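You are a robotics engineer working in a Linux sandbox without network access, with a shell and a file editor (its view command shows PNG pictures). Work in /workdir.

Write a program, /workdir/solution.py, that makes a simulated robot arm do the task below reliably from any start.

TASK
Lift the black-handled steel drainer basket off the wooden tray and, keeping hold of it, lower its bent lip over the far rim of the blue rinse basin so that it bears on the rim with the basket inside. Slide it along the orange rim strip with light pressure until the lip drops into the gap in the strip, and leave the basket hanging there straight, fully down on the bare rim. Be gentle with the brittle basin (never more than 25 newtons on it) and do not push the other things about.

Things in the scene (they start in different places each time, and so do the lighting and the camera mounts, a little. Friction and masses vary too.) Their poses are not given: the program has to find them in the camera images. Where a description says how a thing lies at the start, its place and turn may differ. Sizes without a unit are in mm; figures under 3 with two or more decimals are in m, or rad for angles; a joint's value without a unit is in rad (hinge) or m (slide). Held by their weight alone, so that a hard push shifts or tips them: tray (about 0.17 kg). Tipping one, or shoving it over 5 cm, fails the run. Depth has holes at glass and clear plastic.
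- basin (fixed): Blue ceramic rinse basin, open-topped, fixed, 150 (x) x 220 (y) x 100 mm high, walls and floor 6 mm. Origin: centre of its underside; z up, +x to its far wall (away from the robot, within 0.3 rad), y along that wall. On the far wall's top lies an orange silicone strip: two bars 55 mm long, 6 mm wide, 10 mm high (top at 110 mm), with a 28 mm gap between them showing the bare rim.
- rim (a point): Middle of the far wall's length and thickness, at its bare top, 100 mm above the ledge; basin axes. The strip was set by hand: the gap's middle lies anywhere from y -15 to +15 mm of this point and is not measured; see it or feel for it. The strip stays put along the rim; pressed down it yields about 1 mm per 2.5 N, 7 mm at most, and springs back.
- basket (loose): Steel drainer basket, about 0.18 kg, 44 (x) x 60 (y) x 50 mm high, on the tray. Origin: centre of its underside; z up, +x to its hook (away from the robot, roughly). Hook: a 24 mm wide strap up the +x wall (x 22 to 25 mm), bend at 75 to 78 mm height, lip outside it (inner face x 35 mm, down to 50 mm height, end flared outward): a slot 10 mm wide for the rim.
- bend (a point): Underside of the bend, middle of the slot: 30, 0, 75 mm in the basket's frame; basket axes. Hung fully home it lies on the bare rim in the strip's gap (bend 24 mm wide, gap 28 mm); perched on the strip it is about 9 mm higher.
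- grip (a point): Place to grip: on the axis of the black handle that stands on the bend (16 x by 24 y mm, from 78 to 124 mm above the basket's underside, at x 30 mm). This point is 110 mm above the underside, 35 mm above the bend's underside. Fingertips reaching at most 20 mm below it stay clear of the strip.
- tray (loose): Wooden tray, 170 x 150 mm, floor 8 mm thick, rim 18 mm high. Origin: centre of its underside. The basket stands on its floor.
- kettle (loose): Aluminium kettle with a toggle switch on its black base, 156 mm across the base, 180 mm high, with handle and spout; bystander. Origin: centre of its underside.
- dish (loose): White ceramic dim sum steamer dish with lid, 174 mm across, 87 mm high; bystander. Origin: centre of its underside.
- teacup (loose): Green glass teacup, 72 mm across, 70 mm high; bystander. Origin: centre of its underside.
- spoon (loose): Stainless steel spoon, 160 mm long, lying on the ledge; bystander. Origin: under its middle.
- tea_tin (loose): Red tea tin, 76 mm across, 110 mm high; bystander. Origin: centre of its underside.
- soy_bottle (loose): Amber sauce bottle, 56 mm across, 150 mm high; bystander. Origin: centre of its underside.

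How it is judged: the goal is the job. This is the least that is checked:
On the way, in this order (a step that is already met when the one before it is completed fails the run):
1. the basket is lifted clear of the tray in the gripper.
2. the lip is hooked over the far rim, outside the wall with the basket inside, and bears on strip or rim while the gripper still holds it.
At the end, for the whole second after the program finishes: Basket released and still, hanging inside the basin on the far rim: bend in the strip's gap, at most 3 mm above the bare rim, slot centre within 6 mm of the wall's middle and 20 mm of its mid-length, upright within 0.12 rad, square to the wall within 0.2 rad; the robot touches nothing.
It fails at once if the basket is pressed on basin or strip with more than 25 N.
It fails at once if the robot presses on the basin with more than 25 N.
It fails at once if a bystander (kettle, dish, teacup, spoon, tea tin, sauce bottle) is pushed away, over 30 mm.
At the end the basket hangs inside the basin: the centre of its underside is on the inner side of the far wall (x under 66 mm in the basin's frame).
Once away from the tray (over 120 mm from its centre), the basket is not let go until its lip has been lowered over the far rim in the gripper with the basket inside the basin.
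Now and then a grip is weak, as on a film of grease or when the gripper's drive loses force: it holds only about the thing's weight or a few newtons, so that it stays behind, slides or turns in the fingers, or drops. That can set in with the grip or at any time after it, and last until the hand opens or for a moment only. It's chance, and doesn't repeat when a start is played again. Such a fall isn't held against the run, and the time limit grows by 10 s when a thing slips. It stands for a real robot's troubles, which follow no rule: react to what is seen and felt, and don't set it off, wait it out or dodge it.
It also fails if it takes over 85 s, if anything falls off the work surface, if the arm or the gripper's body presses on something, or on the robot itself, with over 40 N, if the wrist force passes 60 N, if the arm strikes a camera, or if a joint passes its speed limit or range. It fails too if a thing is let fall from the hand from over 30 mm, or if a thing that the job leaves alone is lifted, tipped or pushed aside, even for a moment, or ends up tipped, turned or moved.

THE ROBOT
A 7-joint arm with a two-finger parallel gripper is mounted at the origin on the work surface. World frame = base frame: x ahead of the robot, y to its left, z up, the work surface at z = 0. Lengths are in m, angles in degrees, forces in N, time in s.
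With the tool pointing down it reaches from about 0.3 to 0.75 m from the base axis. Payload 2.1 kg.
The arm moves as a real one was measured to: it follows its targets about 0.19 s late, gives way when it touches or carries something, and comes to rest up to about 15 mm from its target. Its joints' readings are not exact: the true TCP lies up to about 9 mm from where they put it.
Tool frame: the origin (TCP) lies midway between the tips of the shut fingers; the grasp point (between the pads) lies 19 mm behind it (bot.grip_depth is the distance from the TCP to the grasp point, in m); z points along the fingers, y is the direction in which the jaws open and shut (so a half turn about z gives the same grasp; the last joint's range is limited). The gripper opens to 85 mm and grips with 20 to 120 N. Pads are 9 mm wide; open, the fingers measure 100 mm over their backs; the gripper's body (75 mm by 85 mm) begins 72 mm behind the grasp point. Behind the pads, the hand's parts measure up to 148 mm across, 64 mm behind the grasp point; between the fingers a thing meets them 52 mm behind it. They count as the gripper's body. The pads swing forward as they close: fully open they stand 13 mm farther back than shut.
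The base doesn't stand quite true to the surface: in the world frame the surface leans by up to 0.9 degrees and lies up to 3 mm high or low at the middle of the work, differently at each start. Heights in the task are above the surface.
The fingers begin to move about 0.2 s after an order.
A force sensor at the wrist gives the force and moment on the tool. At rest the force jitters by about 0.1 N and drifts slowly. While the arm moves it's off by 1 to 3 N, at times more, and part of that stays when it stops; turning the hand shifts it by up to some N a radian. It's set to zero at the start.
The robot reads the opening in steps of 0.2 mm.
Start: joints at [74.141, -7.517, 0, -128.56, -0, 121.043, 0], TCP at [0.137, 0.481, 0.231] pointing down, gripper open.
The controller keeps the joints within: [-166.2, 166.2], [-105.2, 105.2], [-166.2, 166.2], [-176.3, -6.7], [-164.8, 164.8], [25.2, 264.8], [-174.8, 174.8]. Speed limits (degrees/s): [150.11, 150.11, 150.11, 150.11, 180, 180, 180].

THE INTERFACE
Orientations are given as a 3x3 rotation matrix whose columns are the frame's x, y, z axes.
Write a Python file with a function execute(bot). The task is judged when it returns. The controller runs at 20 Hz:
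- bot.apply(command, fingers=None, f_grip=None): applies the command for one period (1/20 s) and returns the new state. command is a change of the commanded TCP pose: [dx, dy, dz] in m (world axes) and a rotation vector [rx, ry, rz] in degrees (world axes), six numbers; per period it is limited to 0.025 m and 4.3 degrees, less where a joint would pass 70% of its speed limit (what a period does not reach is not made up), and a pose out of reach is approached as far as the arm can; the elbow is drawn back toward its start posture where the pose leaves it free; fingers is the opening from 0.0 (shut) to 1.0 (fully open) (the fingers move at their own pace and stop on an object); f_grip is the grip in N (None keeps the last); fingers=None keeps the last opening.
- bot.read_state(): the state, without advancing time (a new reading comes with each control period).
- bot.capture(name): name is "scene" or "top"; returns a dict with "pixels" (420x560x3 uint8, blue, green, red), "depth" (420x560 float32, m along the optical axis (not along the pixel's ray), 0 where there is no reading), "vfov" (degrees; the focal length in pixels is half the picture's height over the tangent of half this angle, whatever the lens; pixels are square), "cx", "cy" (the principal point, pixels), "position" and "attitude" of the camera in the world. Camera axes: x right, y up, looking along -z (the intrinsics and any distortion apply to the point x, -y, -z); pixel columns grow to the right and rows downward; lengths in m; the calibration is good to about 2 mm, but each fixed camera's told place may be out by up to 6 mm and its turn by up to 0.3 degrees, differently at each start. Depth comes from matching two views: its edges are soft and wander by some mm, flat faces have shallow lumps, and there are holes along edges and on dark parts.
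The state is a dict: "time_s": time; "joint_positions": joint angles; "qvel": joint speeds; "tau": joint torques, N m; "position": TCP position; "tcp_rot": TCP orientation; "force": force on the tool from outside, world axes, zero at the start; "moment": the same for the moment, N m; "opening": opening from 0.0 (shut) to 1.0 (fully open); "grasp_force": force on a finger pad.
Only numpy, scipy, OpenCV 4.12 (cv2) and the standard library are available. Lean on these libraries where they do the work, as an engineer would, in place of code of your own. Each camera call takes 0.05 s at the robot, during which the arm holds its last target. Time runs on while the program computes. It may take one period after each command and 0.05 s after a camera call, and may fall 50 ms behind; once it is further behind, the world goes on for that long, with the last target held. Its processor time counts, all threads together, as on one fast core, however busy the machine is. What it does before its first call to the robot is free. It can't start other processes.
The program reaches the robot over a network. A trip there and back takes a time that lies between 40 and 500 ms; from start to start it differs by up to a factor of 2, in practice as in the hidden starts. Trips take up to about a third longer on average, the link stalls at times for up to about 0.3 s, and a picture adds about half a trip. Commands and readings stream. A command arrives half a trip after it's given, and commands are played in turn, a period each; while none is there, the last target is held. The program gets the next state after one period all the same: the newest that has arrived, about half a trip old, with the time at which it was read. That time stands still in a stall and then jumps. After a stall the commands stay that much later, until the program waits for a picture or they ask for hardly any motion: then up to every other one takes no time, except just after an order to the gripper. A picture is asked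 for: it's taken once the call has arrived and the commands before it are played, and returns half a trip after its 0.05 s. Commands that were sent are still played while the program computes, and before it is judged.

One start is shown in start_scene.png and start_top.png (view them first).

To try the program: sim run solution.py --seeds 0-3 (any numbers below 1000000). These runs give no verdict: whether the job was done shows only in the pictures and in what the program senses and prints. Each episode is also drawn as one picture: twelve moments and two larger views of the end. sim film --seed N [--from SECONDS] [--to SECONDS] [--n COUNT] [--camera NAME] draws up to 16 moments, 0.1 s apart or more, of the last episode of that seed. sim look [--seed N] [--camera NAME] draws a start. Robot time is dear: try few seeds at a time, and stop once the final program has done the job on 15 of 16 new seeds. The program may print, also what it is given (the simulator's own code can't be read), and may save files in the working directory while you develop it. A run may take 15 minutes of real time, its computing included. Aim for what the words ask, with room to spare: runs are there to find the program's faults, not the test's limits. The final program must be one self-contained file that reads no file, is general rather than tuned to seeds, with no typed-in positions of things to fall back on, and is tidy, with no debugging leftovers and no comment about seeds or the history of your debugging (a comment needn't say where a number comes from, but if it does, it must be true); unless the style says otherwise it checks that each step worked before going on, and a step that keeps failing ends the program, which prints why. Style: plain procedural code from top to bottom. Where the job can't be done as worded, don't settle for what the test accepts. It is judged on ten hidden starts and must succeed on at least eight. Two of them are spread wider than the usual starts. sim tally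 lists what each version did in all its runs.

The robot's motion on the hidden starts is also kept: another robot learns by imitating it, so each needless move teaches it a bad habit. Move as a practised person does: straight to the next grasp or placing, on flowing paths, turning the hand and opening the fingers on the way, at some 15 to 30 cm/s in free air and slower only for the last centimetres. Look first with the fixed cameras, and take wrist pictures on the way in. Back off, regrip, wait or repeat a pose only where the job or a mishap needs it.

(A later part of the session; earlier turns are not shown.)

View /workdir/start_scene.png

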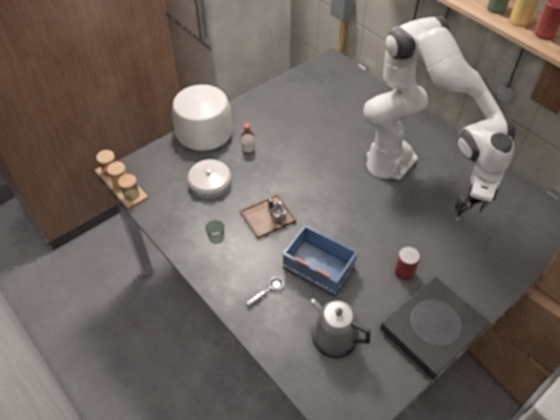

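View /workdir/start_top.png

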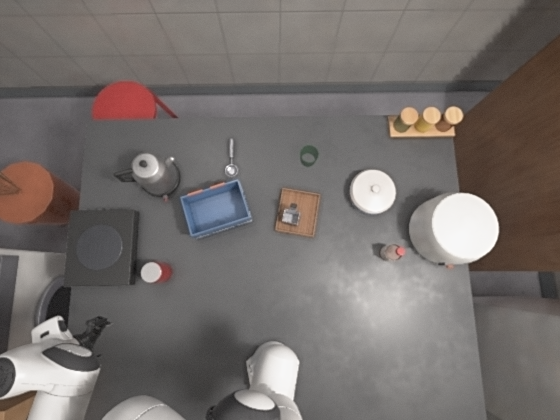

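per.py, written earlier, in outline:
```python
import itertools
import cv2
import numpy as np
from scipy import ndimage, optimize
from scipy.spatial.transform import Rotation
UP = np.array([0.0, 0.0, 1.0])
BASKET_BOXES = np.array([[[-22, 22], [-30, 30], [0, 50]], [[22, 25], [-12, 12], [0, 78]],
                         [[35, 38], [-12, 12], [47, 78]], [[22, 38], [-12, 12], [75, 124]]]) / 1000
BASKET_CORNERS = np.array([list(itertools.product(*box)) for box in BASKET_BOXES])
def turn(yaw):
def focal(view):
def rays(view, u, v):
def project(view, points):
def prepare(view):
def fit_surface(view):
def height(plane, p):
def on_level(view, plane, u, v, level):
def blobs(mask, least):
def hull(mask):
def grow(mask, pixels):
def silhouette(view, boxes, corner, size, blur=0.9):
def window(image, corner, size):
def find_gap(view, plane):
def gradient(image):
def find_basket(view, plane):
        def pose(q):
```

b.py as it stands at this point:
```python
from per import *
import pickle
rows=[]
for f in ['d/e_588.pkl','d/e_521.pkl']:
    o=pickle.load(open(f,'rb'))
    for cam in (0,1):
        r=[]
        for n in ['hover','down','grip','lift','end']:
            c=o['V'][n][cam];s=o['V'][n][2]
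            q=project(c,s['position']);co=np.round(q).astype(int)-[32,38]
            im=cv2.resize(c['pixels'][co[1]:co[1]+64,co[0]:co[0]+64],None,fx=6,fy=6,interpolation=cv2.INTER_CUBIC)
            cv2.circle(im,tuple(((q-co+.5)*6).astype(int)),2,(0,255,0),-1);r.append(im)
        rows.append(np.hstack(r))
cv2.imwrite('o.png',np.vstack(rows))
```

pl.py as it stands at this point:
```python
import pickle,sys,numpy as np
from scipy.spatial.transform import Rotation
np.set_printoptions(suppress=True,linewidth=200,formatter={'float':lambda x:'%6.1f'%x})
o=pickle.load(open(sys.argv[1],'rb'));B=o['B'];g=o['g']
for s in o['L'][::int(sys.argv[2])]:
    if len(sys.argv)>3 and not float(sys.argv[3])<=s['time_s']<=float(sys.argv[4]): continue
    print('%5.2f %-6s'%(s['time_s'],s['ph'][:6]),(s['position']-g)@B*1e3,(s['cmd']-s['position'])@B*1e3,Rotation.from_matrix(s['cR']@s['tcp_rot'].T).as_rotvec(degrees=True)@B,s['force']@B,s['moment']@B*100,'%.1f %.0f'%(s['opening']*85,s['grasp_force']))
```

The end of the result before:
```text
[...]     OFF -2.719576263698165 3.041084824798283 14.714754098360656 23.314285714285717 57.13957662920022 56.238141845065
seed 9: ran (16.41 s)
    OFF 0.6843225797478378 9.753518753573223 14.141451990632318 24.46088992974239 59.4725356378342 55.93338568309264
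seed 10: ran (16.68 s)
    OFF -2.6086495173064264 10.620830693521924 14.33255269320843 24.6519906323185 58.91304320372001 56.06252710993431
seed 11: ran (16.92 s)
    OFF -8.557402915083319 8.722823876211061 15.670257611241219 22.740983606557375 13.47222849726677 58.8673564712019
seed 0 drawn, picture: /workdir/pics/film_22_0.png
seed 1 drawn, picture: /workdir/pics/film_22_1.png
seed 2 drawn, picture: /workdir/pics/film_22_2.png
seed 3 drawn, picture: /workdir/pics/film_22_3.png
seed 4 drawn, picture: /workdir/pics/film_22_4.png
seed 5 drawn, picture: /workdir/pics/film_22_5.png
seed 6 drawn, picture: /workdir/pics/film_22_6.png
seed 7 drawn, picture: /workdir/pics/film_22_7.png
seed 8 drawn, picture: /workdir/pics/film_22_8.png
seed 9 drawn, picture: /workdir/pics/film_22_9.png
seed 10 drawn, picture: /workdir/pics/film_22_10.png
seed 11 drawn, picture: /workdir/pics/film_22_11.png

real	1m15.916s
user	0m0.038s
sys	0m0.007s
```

```bash
cd /workdir; cat > b.py <<'E'
from per import *
import pickle,glob
np.set_printoptions(suppress=True,precision=1,linewidth=200)
T=[];D=[]
for f in sorted(glob.glob('d/c_*.pkl')):
    o=pickle.load(open(f,'rb'));R=o['R']
    off=R@[((o['h']-o['s1']['position'])@R)[0],((o['h']-o['s2']['position'])@R)[1],0]
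    for n in ['hover','down']:
        c=prepare(o['V'][n][0]);s=o['V'][n][2]
        ax=-s['tcp_rot'][:,2]
        q=project(c,s['position']+.42*ax);co=np.round(q).astype(int)-40
        g=cv2.cvtColor(c['pixels'],cv2.COLOR_BGR2GRAY).astype('f4')
        a=np.linspace(0,2*np.pi,72,endpoint=False);ring=np.c_[np.cos(a),np.sin(a)]
        def sc(x):
            i,e=[ndimage.map_coordinates(g,(x[:2]+ring*(x[2]+d)).T[::-1],order=1) for d in(-1,1)]
            return -np.mean(np.tanh((e-i)/80))
        x=min((np.r_[q+[i,j],r] for i in range(-16,17,2) for j in range(-16,17,2) for r in(14,15.5)),key=sc)
        r=optimize.minimize(sc,x,method='Nelder-Mead',options=dict(initial_simplex=x+np.eye(4,3)));x=r.x
        u,v=x[:2].round().astype(int);z=np.median(c['points'][v-6:v+7,u-6:u+7,2][c['depth'][v-6:v+7,u-6:u+7]>0])
        D.append((c,s,x,off))
        print(f,n,x,round(r.fun,2),(z-s['position'][2])*1e3,x[2]/focal(c)*np.median(c['depth'][v-6:v+7,u-6:u+7])*1e3,off*1e3,s['position']*1e3)
        if n=='hover':
            im=cv2.resize(c['pixels'][co[1]:co[1]+80,co[0]:co[0]+80],None,fx=5,fy=5,interpolation=cv2.INTER_CUBIC)
            cv2.circle(im,tuple(((x[:2]-co+.5)*5).astype(int)),int(x[2]*5),(0,255,0),1);T.append(im)
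cv2.imwrite('o.png',np.vstack([np.hstack(T[j:j+4]) for j in range(0,12,4)]))
for H in np.arange(.38,.46,.005):
    E=[]
    for c,s,x,off in D:
        p=s['position']-H*s['tcp_rot'][:,2]
        E.append(on_level(c,np.zeros(3),x[0],x[1],p[2])-p-off)
    E=np.array(E)*1e3;print(round(H,3),E.mean(0),E.std(0))
print(np.std([d[3] for d in D],0)*1e3)
E
python3 b.py
```

View /workdir/o.png

```text
d/c_5216.pkl hover [302.3 193.   14.4] -0.81 376.2814111858934 31.639032367370145 [0.6 9.8 0. ] [488.7 -73.  169.1]
d/c_5216.pkl down [300.8 197.1  13.1] -0.79 375.4870813392678 31.83548936805517 [0.6 9.8 0. ] [491.8 -74.2  98.3]
d/c_5219.pkl hover [294.6 188.3  14. ] -0.81 367.81598162679427 31.173393234028495 [-6.  10.5  0. ] [495.2 -62.1 157.9]
d/c_5219.pkl down [292.5 192.9  12.8] -0.8 368.84461046300515 31.18024229188514 [-6.  10.5  0. ] [498.2 -62.6  86.8]
d/c_5264.pkl hover [296.4 164.5  13.4] -0.74 372.77338564489884 31.065678005780498 [-3.1  6.3  0. ] [546.1 -80.6 161.9]
d/c_5264.pkl down [295.4 170.3  12.2] -0.74 373.9642821169097 30.71971790063383 [-3.1  6.3  0. ] [545.6 -80.8  92. ]
d/c_5610.pkl hover [206.2 154.3  13.4] -0.66 373.5289690030669 31.242359604301907 [-2.8  2.9  0. ] [575.7 160.3 161.4]
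d/c_5610.pkl down [211.5 160.5  12.2] -0.61 374.59873839117455 31.058361440128945 [-2.8  2.9  0. ] [574.9 160.1  91.4]
d/c_5885.pkl hover [136.4 165.6  13.8] -0.51 370.35935013983567 31.71068545275219 [-0.9 11.7  0. ] [541.1 300.  162.2]
d/c_5885.pkl down [149.5 171.3  11.5] -0.59 370.74256155812736 28.95891367536616 [-0.9 11.7  0. ] [540.2 300.7  92.1]
d/c_6036.pkl hover [229.  192.4  13.8] -0.83 369.5514999421657 31.259579714454976 [-8.2  7.8  0. ] [505.9  76.5 165.1]
d/c_6036.pkl down [232.8 196.5  12.6] -0.87 370.18671609547823 31.360701392586023 [-8.2  7.8  0. ] [509.4  77.   94.5]
d/c_6181.pkl hover [306.5 142.   13.1] -0.55 375.0534409104352 30.079327940435476 [-2.8  3.9  0. ] [597.6 -77.1 162. ]
d/c_6181.pkl down [305.9 150.7  11.9] -0.56 374.6166413657571 29.781268027160127 [-2.8  3.9  0. ] [595.7 -76.8  92.5]
d/c_6307.pkl hover [212.3 167.1  13.1] -0.6 369.07378997995164 30.689453423854435 [-7.7  7.8  0. ] [557.9 139.7 157. ]
d/c_6307.pkl down [218.3 172.7  11.9] -0.64 369.0835640758569 30.50516686108473 [-7.7  7.8  0. ] [558.4 139.   86.8]
d/c_6348.pkl hover [215.2 126.9  13.4] -0.52 375.1422736857854 30.617719009419282 [2.6 7.7 0. ] [625.5 130.  163.2]
d/c_6348.pkl down [222.8 136.2  11.9] -0.53 375.4926813810324 29.79750470474015 [2.6 7.7 0. ] [624.7 130.9  92.9]
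d/c_6456.pkl hover [353.5 131.2  13.1] -0.6 378.2563183082232 30.234147944019504 [-1.7  3.   0. ] [ 618.5 -201.7  162. ]
d/c_6456.pkl down [349.1 140.   11.9] -0.62 379.4161993126407 30.024217711878393 [-1.7  3.   0. ] [ 615.9 -200.9   92.7]
d/c_6642.pkl hover [179.4 124.1  12.9] -0.53 369.3148455934012 30.846417820604966 [-7.4  9.8  0. ] [645.3 230.8 154.9]
d/c_6642.pkl down [188.1 132.1  11.9] -0.57 369.2459454938219 31.082828663032192 [-7.4  9.8  0. ] [644.8 230.7  84.1]
d/c_6856.pkl hover [154.3 120.   14. ] -0.47 371.6213718411946 31.836565730589093 [-7.2  8.   0. ] [657.1 262.  164.5]
d/c_6856.pkl down [164.6 129.6  13. ] -0.43 371.4232412375188 32.43322985328855 [-7.2  8.   0. ] [656.9 261.7  93.6]
0.38 [-2.1 -3.7  0. ] [2.3 4.3 0. ]
0.385 [-3.9 -4.4  0. ] [2.5 5.2 0. ]
0.39 [-5.7 -5.   0. ] [2.8 6.2 0. ]
0.395 [-7.5 -5.7 -0. ] [3.1 7.2 0. ]
0.4 [-9.3 -6.4 -0. ] [3.5 8.2 0. ]
0.405 [-11.1  -7.   -0. ] [3.8 9.2 0. ]
0.41 [-12.8  -7.7  -0. ] [ 4.2 10.2  0. ]
0.415 [-14.6  -8.3   0. ] [ 4.5 11.2  0. ]
0.42 [-16.4  -9.    0. ] [ 4.9 12.3  0. ]
0.425 [-18.2  -9.6   0. ] [ 5.3 13.3  0. ]
0.43 [-20.  -10.3   0. ] [ 5.7 14.3  0. ]
0.435 [-21.8 -10.9   0. ] [ 6.1 15.3  0. ]
0.44 [-23.6 -11.6   0. ] [ 6.4 16.4  0. ]
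0.445 [-25.4 -12.3   0. ] [ 6.8 17.4  0. ]
0.45 [-27.1 -12.9   0. ] [ 7.2 18.4  0. ]
0.455 [-28.9 -13.6   0. ] [ 7.6 19.5  0. ]
0.46 [-30.7 -14.2   0. ] [ 8.  20.5  0. ]
[3.4 2.8 0. ]
```

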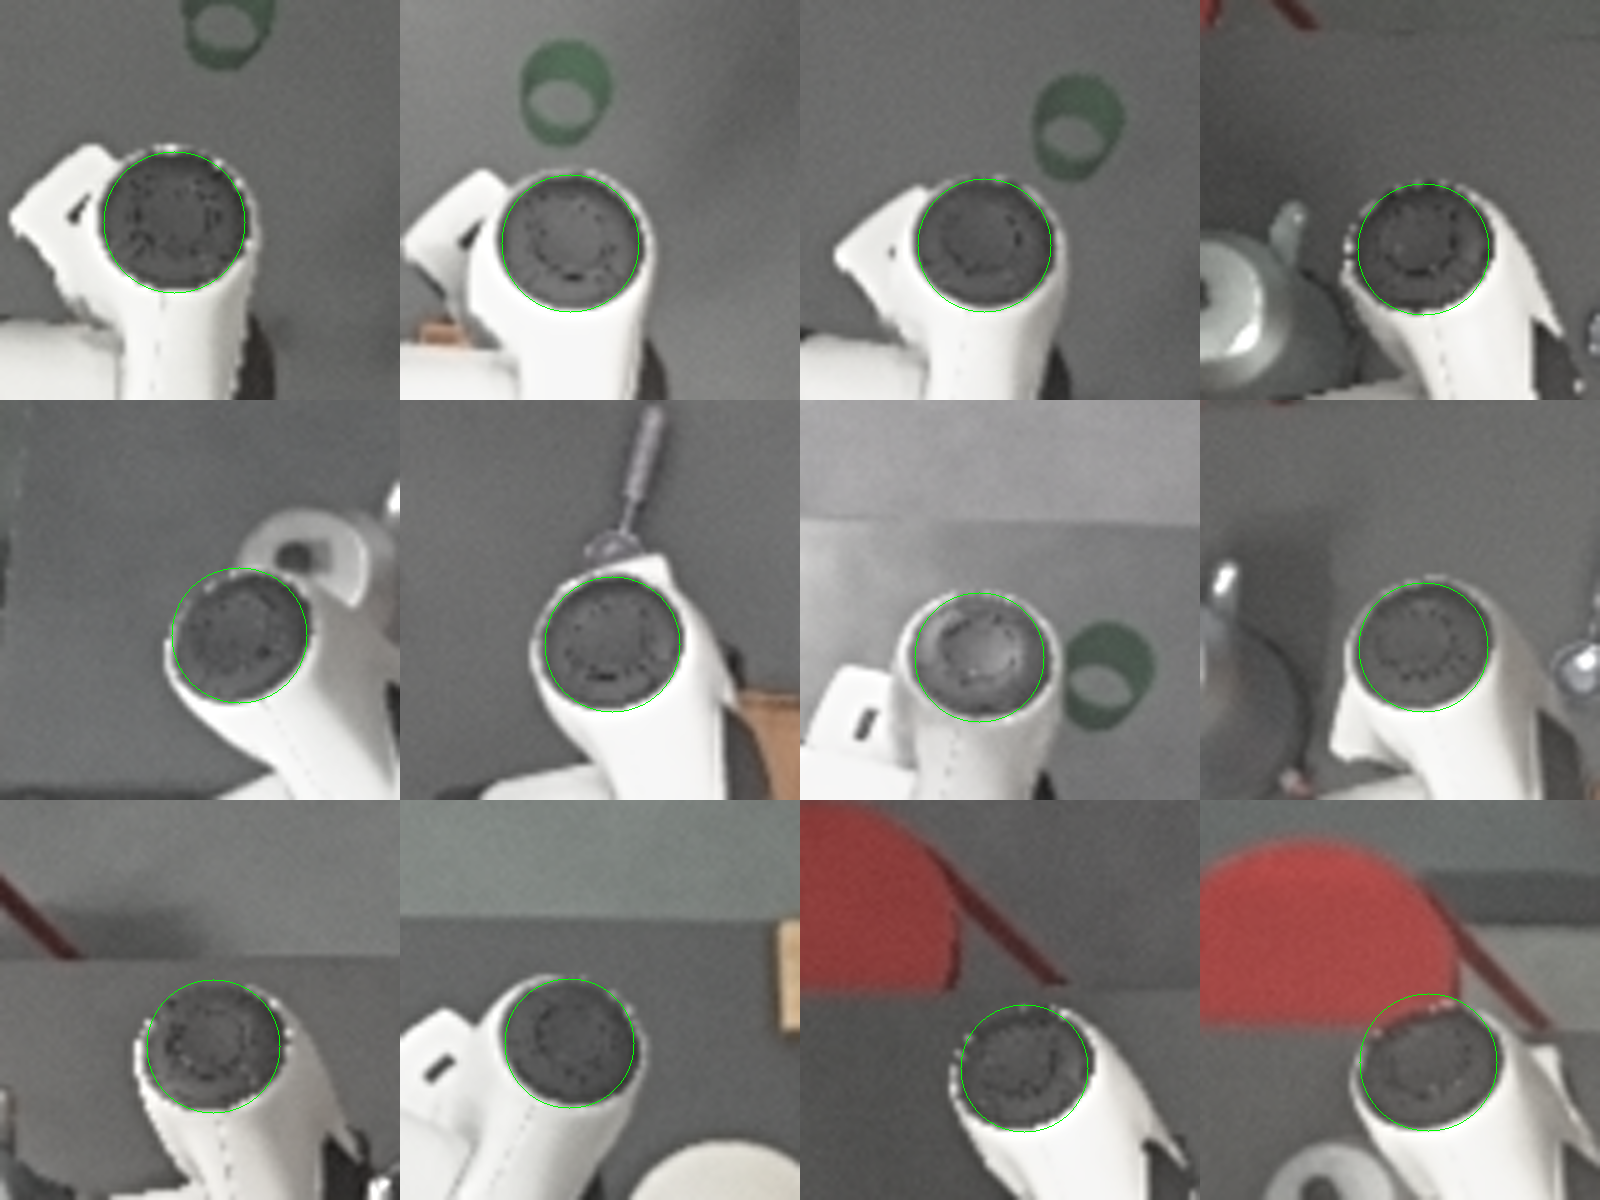

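```bash
cd /workdir; cat > b.py <<'E'
from per import *
import pickle,glob
np.set_printoptions(suppress=True,precision=1,linewidth=200)
D=[]
for f in sorted(glob.glob('d/c_*.pkl')):
    o=pickle.load(open(f,'rb'));R=o['R']
    off=R@[((o['h']-o['s1']['position'])@R)[0],((o['h']-o['s2']['position'])@R)[1],0]
    for n in ['hover','down']: D.append((o['V'][n][0],o['V'][n][2],off,o['pl']))
def fit(c,s,H,r):
    g=cv2.cvtColor(c['pixels'],cv2.COLOR_BGR2GRAY).astype('f4')
    a=np.linspace(0,2*np.pi,72,endpoint=False);ring=np.c_[np.cos(a),np.sin(a),0*a]@s['tcp_rot'].T
    p=s['position']-H*s['tcp_rot'][:,2];best=np.zeros(3)
    for st in(.0015,.0003):
        G=best+np.array([[i,j,0] for i in range(-12,13) for j in range(-12,13)])*st
        i,e=[ndimage.map_coordinates(g,project(c,p+G[:,None]+ring*(r+d)).transpose(2,0,1)[::-1],order=1) for d in(-.002,.002)]
        sc=np.tanh((e-i)/80).mean(1);best=G[sc.argmax()]
    return best,sc.max()
for r in(.031,.032,.033):
  for H in (.355,.36,.365,.37):
    F=[fit(c,s,H,r) for c,s,off,_ in D];E=np.array([f[0]-d[2] for f,d in zip(F,D)])*1e3
    print(r,H,E.mean(0),E.std(0),np.mean([f[1] for f in F]))
for c,s,off,pl in D:
    b,sc=fit(c,s,.365,.032);print(s['position']*1e3,off*1e3,b*1e3,(b-off)*1e3,round(sc,2),round((pl@[.52,0,1])*1e3,1))
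E
python3 b.py; for f in d/c_5885.pkl d/c_6642.pkl d/c_6307.pkl; do python3 pl.py $f 2 5.5 8.5|cut -c1-35,80-; echo; done
```

```text
0.031 0.355 [ 6.5 -0.6  0. ] [1.5 1.7 0. ] 0.5866248
0.031 0.36 [ 4.7 -1.3  0. ] [1.5 1.4 0. ] 0.6102902
0.031 0.365 [ 3.  -1.9  0. ] [1.6 1.7 0. ] 0.63090307
0.031 0.37 [ 1.2 -2.6  0. ] [1.8 2.4 0. ] 0.6475724
0.032 0.355 [ 6.6 -0.6  0. ] [1.5 1.8 0. ] 0.65657395
0.032 0.36 [ 4.9 -1.2  0. ] [1.5 1.5 0. ] 0.66104007
0.032 0.365 [ 3.1 -1.8  0. ] [1.6 1.7 0. ] 0.6605625
0.032 0.37 [ 1.4 -2.4  0. ] [1.7 2.3 0. ] 0.65530735
0.033 0.355 [ 6.8 -0.4  0. ] [1.6 2.  0. ] 0.63082045
0.033 0.36 [ 5.1 -1.   0. ] [1.6 1.5 0. ] 0.6142034
0.033 0.365 [ 3.3 -1.6  0. ] [1.7 1.7 0. ] 0.5931676
0.033 0.37 [ 1.7 -2.2  0. ] [1.9 2.2 0. ] 0.56810397
[488.7 -73.  169.1] [0.6 9.8 0. ] [5.4 8.7 0. ] [ 4.8 -1.1  0. ] 0.78 3.4
[491.8 -74.2  98.3] [0.6 9.8 0. ] [5.4 8.4 0. ] [ 4.8 -1.4  0. ] 0.74 3.4
[495.2 -62.1 157.9] [-6.  10.5  0. ] [-3.6  9.   0. ] [ 2.4 -1.5  0. ] 0.83 -7.2
[498.2 -62.6  86.8] [-6.  10.5  0. ] [-3.3  9.3  0. ] [ 2.7 -1.2  0. ] 0.78 -7.2
[546.1 -80.6 161.9] [-3.1  6.3  0. ] [-0.9  5.1  0. ] [ 2.2 -1.2  0. ] 0.74 0.5
[545.6 -80.8  92. ] [-3.1  6.3  0. ] [-0.3  4.8  0. ] [ 2.8 -1.5  0. ] 0.72 0.5
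[575.7 160.3 161.4] [-2.8  2.9  0. ] [-1.2  2.7  0. ] [ 1.6 -0.2  0. ] 0.68 -0.7
[574.9 160.1  91.4] [-2.8  2.9  0. ] [-0.6  2.1  0. ] [ 2.2 -0.8  0. ] 0.63 -0.7
[541.1 300.  162.2] [-0.9 11.7  0. ] [1.8 7.2 0. ] [ 2.7 -4.5  0. ] 0.58 -3.5
[540.2 300.7  92.1] [-0.9 11.7  0. ] [2.1 6.  0. ] [ 3.  -5.7  0. ] 0.62 -3.5
[505.9  76.5 165.1] [-8.2  7.8  0. ] [-3.6  4.5  0. ] [ 4.6 -3.3  0. ] 0.85 0.4
[509.4  77.   94.5] [-8.2  7.8  0. ] [-3.9  4.8  0. ] [ 4.3 -3.   0. ] 0.85 0.4
[597.6 -77.1 162. ] [-2.8  3.9  0. ] [-2.1  5.7  0. ] [0.7 1.8 0. ] 0.61 1.7
[595.7 -76.8  92.5] [-2.8  3.9  0. ] [-1.2  4.2  0. ] [1.6 0.3 0. ] 0.58 1.7
[557.9 139.7 157. ] [-7.7  7.8  0. ] [-3.3  5.4  0. ] [ 4.4 -2.4  0. ] 0.64 -7.1
[558.4 139.   86.8] [-7.7  7.8  0. ] [-2.7  4.8  0. ] [ 5. -3.  0.] 0.64 -7.1
[625.5 130.  163.2] [2.6 7.7 0. ] [4.2 7.5 0. ] [ 1.6 -0.2  0. ] 0.58 -1.3
[624.7 130.9  92.9] [2.6 7.7 0. ] [4.2 5.7 0. ] [ 1.6 -2.   0. ] 0.56 -1.3
[ 618.5 -201.7  162. ] [-1.7  3.   0. ] [3.  2.1 0. ] [ 4.7 -0.9  0. ] 0.63 1.5
[ 615.9 -200.9   92.7] [-1.7  3.   0. ] [3.9 0.6 0. ] [ 5.6 -2.4  0. ] 0.6 1.5
[645.3 230.8 154.9] [-7.4  9.8  0. ] [-7.2  6.6  0. ] [ 0.2 -3.2  0. ] 0.57 -7.7
[644.8 230.7  84.1] [-7.4  9.8  0. ] [-6.3  5.4  0. ] [ 1.1 -4.4  0. ] 0.57 -7.7
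[657.1 262.  164.5] [-7.2  8.   0. ] [-2.4  7.8  0. ] [ 4.8 -0.2  0. ] 0.56 1.8
[656.9 261.7  93.6] [-7.2  8.   0. ] [-1.8  6.3  0. ] [ 5.4 -1.7  0. ] 0.49 1.8
 5.57        [  89.9  410.2  -11.2]7] [  -4.4    0.8    0.2] [  -0.2    9.5   -0.8] 59.4 0
 5.67        [  89.9  410.5  -11.3]7] [  -4.1    1.0    0.3] [  -2.5   10.3   -2.1] 51.2 0
 5.77        [  89.9  410.8  -11.4]7] [  -4.1    0.8   -0.1] [  -1.9   11.1    0.8] 36.1 0
 5.86        [  89.8  411.0  -11.5]7] [  -4.1    1.0    0.1] [  -2.4    9.5    0.6] 22.5 0
 5.97        [  90.3  411.2  -11.4]8] [  -4.3    0.6    2.6] [ -10.4   16.7    1.1] 14.3 58
 6.07        [  90.3  411.2  -11.4]8] [  -4.3    0.8    2.3] [ -12.6   19.6    1.5] 14.3 59
 6.17        [  90.4  411.3  -11.4]8] [  -4.5    1.0   -0.6] [  -6.2    5.5   -0.6] 15.3 24
 6.27        [  90.3  411.4  -11.5]7] [  -4.2    0.6    0.3] [  -7.1    2.3   -0.4] 15.5 15
 6.37        [  90.3  411.4  -11.6]7] [  -4.2    0.8    0.7] [  -6.1    5.8   -1.0] 15.5 15
 6.47        [  90.4  411.4  -11.4]6] [  -4.4    0.9   -1.2] [  -4.7    7.8   -1.4] 15.5 15
 6.56        [  90.7  411.5  -10.6]6] [  -5.0    0.5   -1.6] [  -1.7    9.5   -1.1] 15.5 15
 6.66        [  91.4  411.8   -8.7]5] [  -3.8    0.9   -1.1] [  -3.2   11.5    1.6] 15.5 15
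 6.77        [  92.1  412.1   -6.6]5] [  -4.4    0.9   -1.0] [  -2.6   14.6   -0.8] 15.5 14
 6.87        [  92.5  412.2   -5.6]4] [  -4.4    1.1   -0.8] [  -2.3   16.1    0.5] 15.5 14
 6.97        [  92.5  412.2   -5.4]4] [  -4.3    1.1   -0.4] [  -2.6   13.3    0.2] 15.5 14
 7.05        [  92.5  412.2   -5.4]4] [  -4.3    0.9    0.5] [  -1.6   12.1   -0.5] 15.5 14
 7.17        [  92.5  412.3   -5.5]3] [  -4.1    1.3    1.7] [  -1.9    7.0    0.9] 15.5 14
 7.27        [  92.4  412.3   -5.8]3] [  -4.0    1.4    1.4] [   0.1  -10.7   -0.9] 15.5 15
 7.37        [  92.3  412.2   -6.0]3] [  -3.6    1.4    1.5] [   0.2  -12.5    0.3] 15.5 15
 7.47        [  92.3  412.2   -6.0]3] [  -3.5    1.3    1.4] [   0.0  -13.1    1.1] 15.5 15
 7.56        [  92.3  412.2   -6.1]2] [  -3.5    1.1    1.5] [   0.5   -9.9    0.6] 15.5 15
 7.67        [  92.3  412.2   -6.1]2] [  -3.6    1.3    1.3] [   2.6  -12.0    1.1] 15.5 15
 7.76        [  92.1  412.2   -6.2]2] [  -4.2    1.3    0.8] [  -1.6   16.8    0.5] 19.1 0
 7.87        [  91.2  412.0   -7.7]1] [  -4.1    1.0    0.5] [  -3.7   12.8   -0.1] 35.0 0
 7.97        [  90.7  411.9   -9.0]4] [  -4.3    1.0    0.2] [  -3.2   12.6    1.3] 50.1 0
 8.07        [  90.4  411.8   -9.7]6] [  -4.2    1.2    0.4] [  -4.0   13.0    1.1] 65.0 0
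 8.16        [  90.4  411.7   -9.8]7] [  -4.2    1.0    0.4] [  -3.9   12.1    1.9] 68.0 0
 8.27        [  90.4  411.8   -9.8]0] [  -4.0    1.0    0.2] [  -3.0   11.7    0.2] 68.0 0
 8.37        [  90.2  412.2   -9.9]9] [  -5.2    0.3    0.0] [  -2.5   12.6   -0.6] 68.0 0
 8.46        [  90.1  412.6  -10.0]3] [  -5.4    1.2    0.5] [  -2.8   13.8   -1.7] 68.0 0

 5.56        [ -66.3  360.1  -17.4]0] [   0.5   -0.2    0.1] [  -3.3   -4.1   -0.5] 59.4 0
 5.65        [ -66.3  360.2  -17.4]0] [   0.3   -0.2   -0.3] [  -4.3   -4.2   -1.7] 59.4 0
 5.75        [ -66.3  360.4  -17.5]1] [   0.4   -0.3   -0.0] [  -2.7   -4.0   -1.3] 52.4 0
 5.86        [ -66.4  360.3  -17.7]2] [   0.8   -0.4   -0.0] [  -2.9  -13.4   -0.0] 36.1 0
 5.95        [ -65.4  360.3  -17.5]2] [   1.0   -0.1    0.1] [  -1.8  -16.0    0.0] 22.5 0
 6.06        [ -64.9  360.3  -17.4]3] [   0.7    0.3    1.4] [   4.9  -16.0    0.2] 14.5 58
 6.16        [ -65.0  360.3  -17.5]4] [   0.6   -0.1    1.5] [  -4.6   -9.0   -2.1] 14.5 58
 6.26        [ -65.0  360.3  -17.5]4] [   0.5   -0.2    1.6] [  -5.8  -10.8   -0.7] 14.5 58
 6.35        [ -65.0  360.3  -17.5]4] [   0.4   -0.2    1.4] [  -5.0  -12.2   -0.8] 14.5 58
 6.46        [ -65.0  360.3  -17.4]4] [   0.6   -0.1    0.1] [  -2.1  -17.2    1.4] 14.5 58
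 6.55        [ -64.9  360.3  -17.3]5] [   0.3   -0.0   -1.8] [  -3.4  -13.3   -0.1] 14.5 58
 6.65        [ -64.8  360.4  -16.9]5] [   0.4    0.1   -2.5] [  -3.3  -12.4   -1.1] 14.5 58
 6.75        [ -64.5  360.7  -15.5]5] [   0.3    0.2   -1.8] [  -4.5  -10.7    0.1] 14.5 58
 6.86        [ -64.1  361.1  -14.0]5] [   0.5    0.0   -2.3] [  -1.7  -11.9   -0.0] 14.5 58
 6.95        [ -63.9  361.2  -13.4]5] [   0.5    0.0   -2.3] [  -2.3  -10.4   -1.2] 14.5 58
 7.05        [ -63.9  361.2  -13.2]5] [  -0.3   -0.1   -2.1] [  -9.4   -2.9    1.1] 14.9 47
 7.16        [ -64.0  361.3  -13.3]5] [  -0.2   -0.0   -0.6] [  -1.9   -1.6   -0.5] 15.7 14
 7.26        [ -64.2  361.5  -13.4]5] [   0.8    0.1    0.4] [   1.6  -23.4    1.3] 15.7 13
 7.34        [ -64.2  361.5  -13.5]5] [   0.8    0.4    0.9] [   4.6  -21.8    0.6] 15.7 13
 7.46        [ -64.2  361.5  -13.5]5] [   1.0    0.0    1.0] [   6.7  -27.0    0.6] 15.7 13
 7.56        [ -64.2  361.5  -13.6]5] [   0.9    0.3    1.3] [   7.6  -26.1   -0.8] 15.7 13
 7.66        [ -64.1  361.6  -13.5]5] [   0.4    0.2    2.9] [   1.9  -12.1   -1.9] 14.5 60
 7.75        [ -64.1  361.6  -13.5]5] [   0.7    0.2    2.9] [   1.5  -12.1   -1.4] 14.5 60
 7.85        [ -64.3  361.5  -13.9]5] [   0.2   -0.0    0.2] [  -2.3    2.4   -0.3] 20.4 0
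 7.96        [ -65.0  361.1  -15.0]5] [   0.1    0.2   -0.3] [  -3.8   -2.3   -1.1] 36.5 0
 8.03        [ -65.1  360.9  -15.3]2] [   0.0   -0.2   -0.1] [  -3.0   -1.8   -1.0] 47.8 0
 8.16        [ -65.1  360.7  -15.4]1] [   0.6   -0.1    0.3] [  -3.9   -3.0   -0.7] 66.3 0
 8.25        [ -65.1  360.7  -15.4]2] [   0.4   -0.2   -0.1] [  -5.0   -3.2    0.1] 68.0 0
 8.35        [ -65.2  360.7  -15.5]5] [   0.5   -0.5   -0.3] [  -3.8   -3.5    0.5] 68.0 0
 8.45        [ -65.5  361.2  -15.6]5] [   0.0   -0.2   -0.3] [  -2.0   -3.7   -1.1] 68.0 0

 5.51        [ 111.3  329.6  -10.7]7] [  -0.6   -1.5    0.1] [  -4.0   -3.7   -5.8] 59.4 0
 5.54        [ 111.3  329.6  -10.7]7] [  -0.7   -1.6   -0.1] [  -5.5   -3.4   -5.4] 59.4 0
 5.72        [ 111.5  330.2  -10.9]6] [  -0.7   -1.3   -0.1] [  -4.8   -4.6   -5.9] 47.4 0
 5.81        [ 111.5  330.3  -11.0]7] [  -0.8   -1.5    0.0] [  -3.3   -6.1   -6.9] 33.6 0
 5.91        [ 111.7  330.4  -11.1]7] [   0.5   -1.1    0.2] [  -0.1  -20.1   -6.4] 18.7 0
 6.01        [ 112.3  330.5  -10.9]7] [  -1.1   -1.4    0.2] [ -16.0    6.9   -5.8] 14.3 59
 6.11        [ 112.3  330.5  -10.9]7] [  -1.1   -1.7    1.5] [ -16.0    9.5   -6.8] 14.3 59
 6.21        [ 112.3  330.5  -10.9]8] [  -1.1   -1.9    1.7] [ -28.9   13.2   -5.5] 14.3 59
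 6.32        [ 112.3  330.4  -10.9]8] [  -1.0   -2.3    1.6] [ -31.8   13.4   -6.1] 14.3 59
 6.41        [ 112.3  330.4  -10.8]8] [  -1.2   -2.0    1.8] [ -36.9   15.3   -4.7] 14.3 59
 6.50        [ 112.3  330.3  -10.7]8] [  -0.7   -2.0   -0.0] [ -23.4   -2.9   -5.6] 14.3 59
 6.62        [ 112.8  331.1  -10.2]8] [  -0.8   -1.3   -2.0] [  -4.8   -7.5   -5.9] 14.3 58
 6.71        [ 113.5  331.8   -9.0]6] [  -0.4   -2.0   -1.6] [  -4.3   -7.5   -5.4] 14.3 58
 6.80        [ 114.3  332.1   -7.4]6] [  -0.5   -1.6   -1.7] [  -2.6   -7.8   -5.7] 14.3 58
 6.91        [ 114.8  332.1   -6.1]5] [  -0.8   -1.4   -1.7] [  -4.6   -7.7   -7.0] 14.3 58
 7.00        [ 115.0  331.9   -5.8]4] [  -0.5   -1.5   -1.6] [  -2.7   -7.2   -6.8] 14.3 58
 7.11        [ 114.9  331.9   -5.8]4] [  -0.7   -1.4   -2.0] [  -5.5   -8.3   -5.5] 14.3 58
 7.20        [ 114.6  332.1   -6.2]4] [  -0.7   -1.7   -1.9] [  -2.9   -6.9   -5.4] 14.3 58
 7.31        [ 113.5  332.6   -8.2]4] [  -0.6   -1.9   -1.6] [  -4.9   -6.8   -5.8] 14.3 58
 7.41        [ 112.4  332.9  -10.6]4] [  -1.2   -0.1    5.4] [  22.6   13.5   -7.0] 14.3 60
 7.51        [ 112.5  333.0  -10.6]3] [  -1.3   -1.1    3.5] [  -0.9   24.7   -8.8] 14.3 59
 7.61        [ 112.5  333.0  -10.7]2] [  -1.5   -1.0    3.4] [  -1.5   29.8   -9.6] 14.3 59
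 7.71        [ 112.5  333.0  -10.7]2] [  -1.6   -0.9    3.5] [   0.4   32.4   -7.9] 14.3 59
 7.81        [ 112.5  333.0  -10.7]1] [  -1.4   -0.8    3.4] [   1.8   32.7   -9.4] 14.3 59
 7.91        [ 112.5  332.9  -10.7]1] [  -0.7   -1.6    0.3] [  -7.2   -5.5   -3.5] 27.7 0
 8.02        [ 112.4  332.7  -10.8]4] [  -0.8   -1.5   -0.1] [  -6.2   -1.3   -5.4] 44.0 0
 8.11        [ 112.4  332.6  -10.8]6] [  -0.7   -1.3    0.2] [  -5.9   -3.0   -5.1] 57.5 0
 8.21        [ 112.3  332.6  -10.9]7] [  -0.7   -1.4    0.1] [  -5.8   -4.0   -6.2] 67.8 0
 8.31        [ 112.3  332.6  -10.9]3] [  -0.7   -1.7    0.7] [  -8.7   -5.0   -4.6] 68.0 0
 8.41        [ 112.3  332.9  -11.0]0] [  -1.2   -1.1    0.1] [  -8.2   -1.5   -5.2] 68.0 0
```

```bash
cd /workdir; grep -v "print(" per.py > v1.py; cat >> v1.py <<'E'

DT = 0.05
GRIP = 70.0
TIP = 0.087
DOWNWARD = np.array([[0.0, 1, 0], [1, 0, 0], [0, 0, -1]])

def hand_offset(view, state):
    grey = cv2.cvtColor(view["pixels"], cv2.COLOR_BGR2GRAY).astype(np.float32)
    angles = np.linspace(0, 2 * np.pi, 60, endpoint=False)
    ring = np.c_[np.cos(angles), np.sin(angles)] @ state["tcp_rot"][:, :2].T
    cap = state["position"] - 0.363 * state["tcp_rot"][:, 2]
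    offset = np.zeros(3)
    for pitch, n in ((0.0015, 13), (0.0003, 5)):
        trials = offset + pitch * np.mgrid[-n:n + 1, -n:n + 1, :1].reshape(3, -1).T
        inner, outer = [ndimage.map_coordinates(grey, project(view, cap + trials[:, None] + ring * r).T[::-1], order=1) for r in (0.030, 0.034)]
        score = np.tanh((outer - inner) / 80).mean(0)
        offset = trials[score.argmax()]
    return offset - [0.0035, -0.0015, 0] if score.max() > 0.3 else None

def step(arm, goal=None, rot=None, **grip):
    if goal is not None: arm["goal"] = goal
    rot = arm["rot"] if rot is None else rot
    target = arm["goal"] + arm["trim"]
    spin = Rotation.from_matrix(rot @ arm["rot"].T).as_rotvec(degrees=True)
    arm["state"] = arm["bot"].apply(np.r_[target - arm["target"], spin], **grip)
    arm.update(target=target, rot=rot, trail=arm["trail"][-7:] + [arm["goal"]])
    return arm["state"]

def track(arm, goal=None, rot=None, **grip):
    trail = arm["trail"]
    error = trail[2] - arm["state"]["position"]
    motion = trail[4] - trail[0]
    error -= motion * (motion @ error) / (motion @ motion + 0.002 ** 2)
    arm["trim"] = np.clip(arm["trim"] + 0.1 * np.clip(error, -0.005, 0.005), -0.02, 0.02)
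    return step(arm, goal, rot, **grip)

def route(arm, points, rot=None, speed=0.28, end_speed=0.01, radius=0.07, turning=(0, 0.9)):
    points = [arm["goal"]] + list(points)
    line = [points[0]]
    for before, corner, after in zip(points, points[1:], points[2:]):
        a, b = [(p - corner) * min(0.5 if p is not points[0] and p is not points[-1] else 0.9, radius / (np.linalg.norm(p - corner) + 1e-9)) for p in (before, after)]
        line += [corner + a * (1 - t) ** 2 + b * t ** 2 for t in np.linspace(0, 1, 12)]
    line = np.array(line + [points[-1]])
    arc = np.r_[0, np.cumsum(np.linalg.norm(np.diff(line, axis=0), axis=1) + 1e-9)]
    start = arm["rot"]
    spin = Rotation.from_matrix((start if rot is None else rot) @ start.T).as_rotvec()
    speed = min(speed, 0.8 * arc[-1] * (turning[1] - turning[0]) / (np.linalg.norm(spin) + 1e-9))
    poses, s, v = [], 0.0, 0.0
    while s < arc[-1]:
        v = min(speed, v + 0.7 * DT, np.sqrt(end_speed ** 2 + 0.8 * (arc[-1] - s)))
        s = min(s + v * DT, arc[-1])
        t = np.interp(s / arc[-1], turning, (0, 1))
        poses.append((np.array([np.interp(s, arc, c) for c in line.T]), Rotation.from_rotvec(spin * t * t * (3 - 2 * t)).as_matrix() @ start))
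    return poses

def mark(x): pass

def felt(state, zero, axes):
    moment = (state["moment"] - zero["moment"]) @ axes
    return moment[1] / 0.31, moment[0] / 0.27, state["force"][2] - zero["force"][2]

def execute(bot):
    s = bot.read_state()
    arm = dict(bot=bot, state=s, goal=s["position"], target=s["position"], rot=s["tcp_rot"], trim=np.zeros(3), trail=[s["position"]] * 8)
    view = prepare(bot.capture("top")); plane = fit_surface(view)
    gap, yaw = find_gap(view, plane); B = turn(yaw)
    p, R = find_basket(view, plane)
    dz = 0.7 * (plane @ [0.52, 0, 1])
    grasp = p + R @ [0.03, 0, TIP - dz]
    mark(dict(g=gap,B=B))
    mark('go')
    for pose in route(arm, [np.r_[grasp[:2], 0.225], grasp + 0.06 * UP], R @ DOWNWARD): track(arm, *pose, fingers=0.6)
    for _ in range(3): track(arm)
    off = hand_offset(bot.capture("top"), bot.read_state())
    print('off', off.round(4), dz)
    grasp = grasp - off; gap = gap - off - dz * UP - 0.008 * UP
    mark(dict(g=gap,B=B))
    mark('down')
    for pose in route(arm, [grasp + 0.035 * UP, grasp], speed=0.12): track(arm, *pose)
    for i in range(30):
        e = (track(arm)["position"] - grasp) @ R
        if np.all(abs(e) < [0.004, 0.002, 0.006]): break
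    mark('close')
    for j in range(30):
        s = step(arm, fingers=0, f_grip=GRIP)
        if s["grasp_force"] > 0.8 * GRIP: break
    print('grasp', i, ((s["position"] - grasp) @ R * 1e3).round(1))
    mark('carry')
    side = np.sign((grasp - gap) @ B[:, 1])
    entry = gap + B @ [-0.02, side * 0.02, TIP - 0.018]
    top = gap[2] + TIP + 0.04
    for pose in route(arm, [np.r_[grasp[:2], top], np.r_[(entry - 0.015 * B[:, 0])[:2], top], entry], B @ DOWNWARD, turning=(0.15, 0.85), radius=0.06): s = track(arm, *pose)
    if s["opening"] < 0.1:
        print('DROPPED'); mark('away')
        for pose in route(arm, [arm["goal"] + 0.1 * UP, np.array([.2, .45, .28])]): track(arm, *pose)
        bot.capture('top'); bot.capture('scene'); return
    mark('touch')
    H = []
    for i in range(80):
        s = step(arm, arm["goal"] + B[:, 0] * 0.025 * DT); H.append(s)
        if i < 8: continue
        zero = {k: np.median([h[k] for h in H[4:-2]], 0) for k in ("force", "moment")}
        if felt(s, zero, B)[0] > 0.8: break
    print('touch', i, ((s["position"] - gap) @ B * 1e3).round(1))
    mark('lower')
    arm["goal"] = arm["goal"] - 0.005 * B[:, 0]
    n = 0
    for i in range(120):
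        f = felt(s, zero, B); at = (s["position"] - gap) @ B
        n = n + 1 if f[2] > 2.2 else 0
        if n >= 2: break
        s = step(arm, arm["goal"] + B @ [np.clip(0.003 * (1 - f[0]), -0.015, 0.015), 0, -np.interp(at[2] - (TIP - 0.065), [0.012, 0.03], [0.012, 0.05])] * DT)
    print('land', i, (at * 1e3).round(1)); land = at
    mark('slide')
    for i in range(120):
        f = felt(s, zero, B); at = (s["position"] - gap) @ B
        if at[2] < land[2] - 0.004 or f[1] * side > 5: break
        s = step(arm, arm["goal"] + B @ [np.clip(0.002 * (1 - f[0]), -0.015, 0.015), -side * 0.016, np.clip(0.0025 * (f[2] - 4), -0.015, 0.015)] * DT)
    print('drop', i, (at * 1e3).round(1), np.round(f, 1))
    mark('seat')
    Z = []
    for i in range(60):
        f = felt(s, zero, B); at = (s["position"] - gap) @ B; Z.append(at[2])
        if i > 5 and f[2] > 3.5 and Z[-5] - Z[-1] < 0.0003: break
        s = step(arm, arm["goal"] + B @ [np.clip(0.002 * (1 - f[0]), -0.015, 0.015), np.clip(0.005 * f[1], -.02, .02), np.clip(0.003 * (f[2] - 5), -0.015, 0.015)] * DT)
    print('seat', i, (at * 1e3).round(1), np.round(f, 1), 'fell', round((land - at)[2] * 1e3, 1))
    mark('open')
    for i in range(30):
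        s = step(arm, fingers=0.55)
        if s["opening"] > 0.35: break
    for pose in route(arm, [arm["goal"] + 0.09 * UP], speed=0.2): step(arm, *pose)
    for _ in range(4): step(arm)
    bot.capture('scene')
E
cat > wrap.py <<'E'

import pickle as _pk, types as _ty
_run=execute; _D=dict(L=[],V=[],ph='',g=np.zeros(3),B=np.eye(3))
def mark(x):
    if isinstance(x,dict): _D.update(x)
    else: _D['ph']=x
def execute(bot):
    s=bot.read_state(); c=dict(p=s['position'].copy(),R=s['tcp_rot'].copy(),f=1)
    def apply(cmd,fingers=None,f_grip=None):
        if fingers is not None: c['f']=fingers
        s=bot.apply(cmd,fingers=fingers,f_grip=f_grip); c['p']=c['p']+cmd[:3]; c['R']=Rotation.from_rotvec(cmd[3:],degrees=True).as_matrix()@c['R']
        _D['L'].append(dict(s,cmd=c['p'],cR=c['R'],ph=_D['ph'],f=c['f'])); return s
    def capture(n):
        v=bot.capture(n); _D['V'].append((n,v,bot.read_state())); return v
    try: _run(_ty.SimpleNamespace(apply=apply,capture=capture,read_state=bot.read_state,grip_depth=bot.grip_depth))
    finally:
        ev=[];last=None
        for s in _D['L']:
            k='open' if s['f']>0 else 'empty' if s['opening']<.08 else 'firm' if s['grasp_force']>45 else 'weak' if last in('firm','weak') else 'open'
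            if k!=last: ev.append('%s@%.1f(%s)'%(k,s['time_s'],s['ph'])); last=k
        key='%05d_%d'%(abs(_D['V'][0][1]['position'].sum())*1e7%1e5,len(_D['L']))
        print('EV',key,*ev[1:]); _pk.dump(_D,open('d/r_%s.pkl'%key,'wb'))
E
cat v1.py wrap.py > dev.py; time sim run dev.py --seeds 0-15 | grep -v -E "drawn|printed" | sed 's/peaks.*limit)://'
```

```text
seed 0: ran (15.37 s)
   {'wrist_N': 3.92, 'joint_speed': 0.35}
    off [0.0001 0.0078 0.    ] -0.002422260621247529
    grasp 3 [ 2.8  3.3 -1.2]
    touch 26 [-1.4 18.8 70.6]
    land 39 [-0.7 21.  20.4]
    drop 32 [-1.3  5.  16.1] [0.2 0.7 0.1]
    seat 18 [-1.2  5.3 11.1] [ 1.5 -0.   4.5] fell 9.2
    EV 18898_268 firm@4.2(close) open@12.4(open)
seed 1: ran (16.0 s, 0.05 s of it while the program computed)
   {'wrist_N': 5.33, 'joint_speed': 0.25}
    off [-0.0077  0.0093  0.    ] -0.005023045888061808
    grasp 4 [ 2.2  0.  -0.7]
    touch 26 [  2.  -22.7  70.5]
    land 43 [  2.  -23.   18.6]
    drop 39 [ 1.5  2.4 13.7] [-0.3 -4.3  1. ]
    seat 11 [1.6 2.2 9.7] [ 1.5 -0.8  3.8] fell 8.8
    EV 95353_282 firm@4.9(close) open@13.1(open)
seed 2: ran (16.79 s)
   {'wrist_N': 3.83, 'joint_speed': 0.25}
    off [0.0025 0.0075 0.    ] -0.0009201488893499166
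    grasp 19 [ 2.   0.6 -0.3]
    touch 31 [-0.9 20.  73.9]
    land 32 [ 0.3 21.7 21.3]
    drop 39 [-0.8 -2.1 16.7] [-0.1 -0.2  0.2]
    seat 17 [-0.3 -2.2 12.4] [0.8 0.4 3.6] fell 8.9
    EV 43593_298 firm@5.6(close) open@13.8(open)
seed 3: ran (17.82 s, 0.05 s of it while the program computed)
   {'wrist_N': 3.94, 'joint_speed': 0.3}
    off [0.001  0.0027 0.    ] 0.0010721479460617047
    grasp 4 [ 3.6 -2.9 -5. ]
    touch 34 [  5.5 -21.9  71.3]
    land 46 [  6.1 -22.3  16.5]
    drop 40 [ 5.3  2.4 11.9] [ 0.1 -3.5  0.9]
    seat 20 [6.1 1.9 7.7] [1.1 0.1 3.8] fell 8.7
    EV 07610_318 firm@5.5(close) open@14.8(open)
seed 4: ran (15.69 s)
   {'wrist_N': 4.35, 'joint_speed': 0.29}
    off [-0.0074  0.0042  0.    ] 0.0003038710935708593
    grasp 4 [ 2.3  1.4 -1.1]
    touch 25 [-2.5 24.7 72. ]
    land 32 [-2.  26.1 20.6]
    drop 48 [-4.4 -3.8 15.9] [ 0.1 -0.2 -0.1]
    seat 16 [-4.5 -4.6 12.3] [0.8 0.7 3.6] fell 8.4
    EV 12935_276 firm@4.5(close) open@12.7(open)
seed 5: ran (17.04 s)
   {'wrist_N': 7.45, 'joint_speed': 0.27}
    off [-0.0053  0.0069  0.    ] 0.0003790234198304708
    grasp 4 [ 1.8  2.  -1.7]
    touch 30 [  1.4 -25.7  71.3]
    land 35 [  0.6 -24.9  18.8]
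    drop 52 [-0.5  6.1 14.3] [ 0.  -0.  -0.6]
    seat 16 [ 0.2  7.7 10.3] [ 0.7 -0.4  3.6] fell 8.5
    EV 88177_299 firm@5.3(close) open@14.1(open)
seed 6: ran (17.22 s)
   {'wrist_N': 3.8, 'joint_speed': 0.33}
    off [-0.0047  0.0096  0.    ] 0.0012372571561819507
    grasp 20 [ 0.1 -0.3  0.3]
    touch 28 [-2.9 23.  71.2]
    land 40 [-2.  23.4 20.8]
    drop 45 [-2.5 -4.9 15.6] [-0.3  0.2  0. ]
    seat 14 [-2.5 -5.  11.4] [0.9 1.1 3.6] fell 9.4
    EV 33039_301 firm@5.6(close) open@14.1(open)
seed 7: ran (17.52 s)
   {'wrist_N': 5.46, 'joint_speed': 0.37}
    off [-0.0044  0.0057  0.    ] 0.0011699086398030826
    grasp 6 [ 4.9 -0.4 -3.2]
    touch 31 [  5.6 -21.7  70.1]
    land 49 [  4.8 -22.9  16.5]
    drop 49 [ 3.   2.6 10.3] [-0.   0.1 -0.6]
    seat 9 [5.  4.3 8.2] [ 2.2 -3.9  3.5] fell 8.3
    EV 99075_310 firm@5.3(close) open@14.3(open)
seed 8: ran (16.24 s)
   {'wrist_N': 4.86, 'joint_speed': 0.26}
    off [-0.0038  0.0036  0.    ] -0.0004883252955893818
    grasp 3 [ 3.4  2.8 -2.2]
    touch 30 [-0.6 23.5 70.5]
    land 44 [-1.1 22.7 18.3]
    drop 40 [-2.6  3.1 13.9] [ 0.1 -0.1  0.3]
    seat 16 [-1.5  0.8  9.3] [0.8 0.9 3.5] fell 8.9
    EV 78753_283 firm@4.6(close) open@13.2(open)
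seed 9: ran (16.02 s)
   {'wrist_N': 3.78, 'joint_speed': 0.25}
    off [0.0007 0.0084 0.    ] 0.002392572513715359
    grasp 3 [ 2.9 -0.3  0.3]
    touch 24 [  2.3 -23.4  70.1]
    land 39 [  2.7 -23.3  21.6]
    drop 42 [ 0.6  2.4 17. ] [0.1 0.  0.2]
    seat 15 [ 2.   4.2 12.6] [ 0.6 -0.3  3.7] fell 9.1
    EV 71620_285 firm@4.8(close) open@13.2(open)
seed 10: ran (16.46 s)
   {'wrist_N': 6.68, 'joint_speed': 0.39}
    off [-0.0062  0.0054  0.    ] -0.004977565615739974
    grasp 3 [ 4.4  0.5 -1. ]
    touch 28 [-1.7 21.6 74. ]
    land 33 [-1.7 22.2 21.1]
    drop 55 [-3.6 -2.5 18.9] [-0.3  5.1  1.5]
    seat 18 [-3.  -2.1 13.4] [1.  3.  4.1] fell 7.6
    EV 96703_290 firm@4.5(close) open@13.4(open)
seed 11: ran (18.45 s)
   {'wrist_N': 6.71, 'joint_speed': 0.29}
    off [-0.0086  0.0078  0.    ] -0.00540874421647987
    grasp 25 [-1.  -1.9  0.5]
    touch 35 [-1.3 18.3 74.1]
    land 33 [-0.7 20.1 20.4]
    drop 55 [-1.4 -6.  16.4] [0.  5.2 1.2]
    seat 22 [-1.6 -5.5 12.7] [0.6 1.4 3.5] fell 7.7
    EV 24033_331 firm@5.8(close) open@15.4(open)
seed 12: ran (17.04 s)
   {'wrist_N': 6.02, 'joint_speed': 0.25}
    off [-0.0047  0.0099  0.    ] 0.0021730737795707415
    grasp 4 [ 3.2  5.1 -2.1]
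    touch 28 [  3.1 -22.6  69.7]
    land 43 [  2.8 -23.5  17.3]
    drop 51 [ 1.5  6.7 12.6] [-0. -0. -0.]
    seat 18 [2.5 8.2 8.3] [ 1.7 -0.7  3.6] fell 9.0
    EV 41409_301 firm@5.2(close) open@14.1(open)
seed 13: ran (16.78 s)
   {'wrist_N': 6.67, 'joint_speed': 0.27}
    off [-0.0005  0.0078  0.    ] 0.009598509624972619
    grasp 4 [ 2.9 -0.6 -0.6]
    touch 33 [  1.8 -24.7  73. ]
    land 36 [  1.1 -22.7  19.3]
    drop 47 [-0.4  4.4 15.1] [-0.  -0.   0.1]
    seat 17 [ 0.2  6.4 10.3] [ 0.9 -0.5  4. ] fell 9.0
    EV 15949_299 firm@4.9(close) open@13.8(open)
seed 14: ran (17.23 s, 0.05 s of it while the program computed)
   {'wrist_N': 5.72, 'joint_speed': 0.32}
    off [0.0004 0.0108 0.    ] -0.0005369185404090321
    grasp 4 [ 3.4 -3.8 -3.6]
    touch 34 [  5.9 -19.8  70.8]
    land 45 [  6.  -20.8  16.1]
    drop 29 [ 6.4 -6.2 11. ] [ 0.8 -6.8  1. ]
    seat 21 [ 6.2 -6.7  7.1] [0.9 0.3 3.7] fell 9.0
    EV 10445_306 firm@5.7(close) open@14.3(open)
seed 15: ran (16.24 s)
   {'wrist_N': 8.12, 'joint_speed': 0.26}
    off [-0.0029  0.006   0.    ] -0.004808790536355642
    grasp 4 [2.9 1.4 0.1]
    touch 35 [-0.8 17.  73.7]
    land 33 [-0.2 16.9 20.2]
    drop 45 [-1.5 -0.9 17.3] [0.1 5.2 0.8]
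    seat 22 [-1.3 -0.4 12.6] [0.8 0.5 3.6] fell 7.6
    EV 49072_286 firm@4.3(close) open@13.1(open)
16 run

real	1m31.500s
user	0m0.037s
sys	0m0.007s
```

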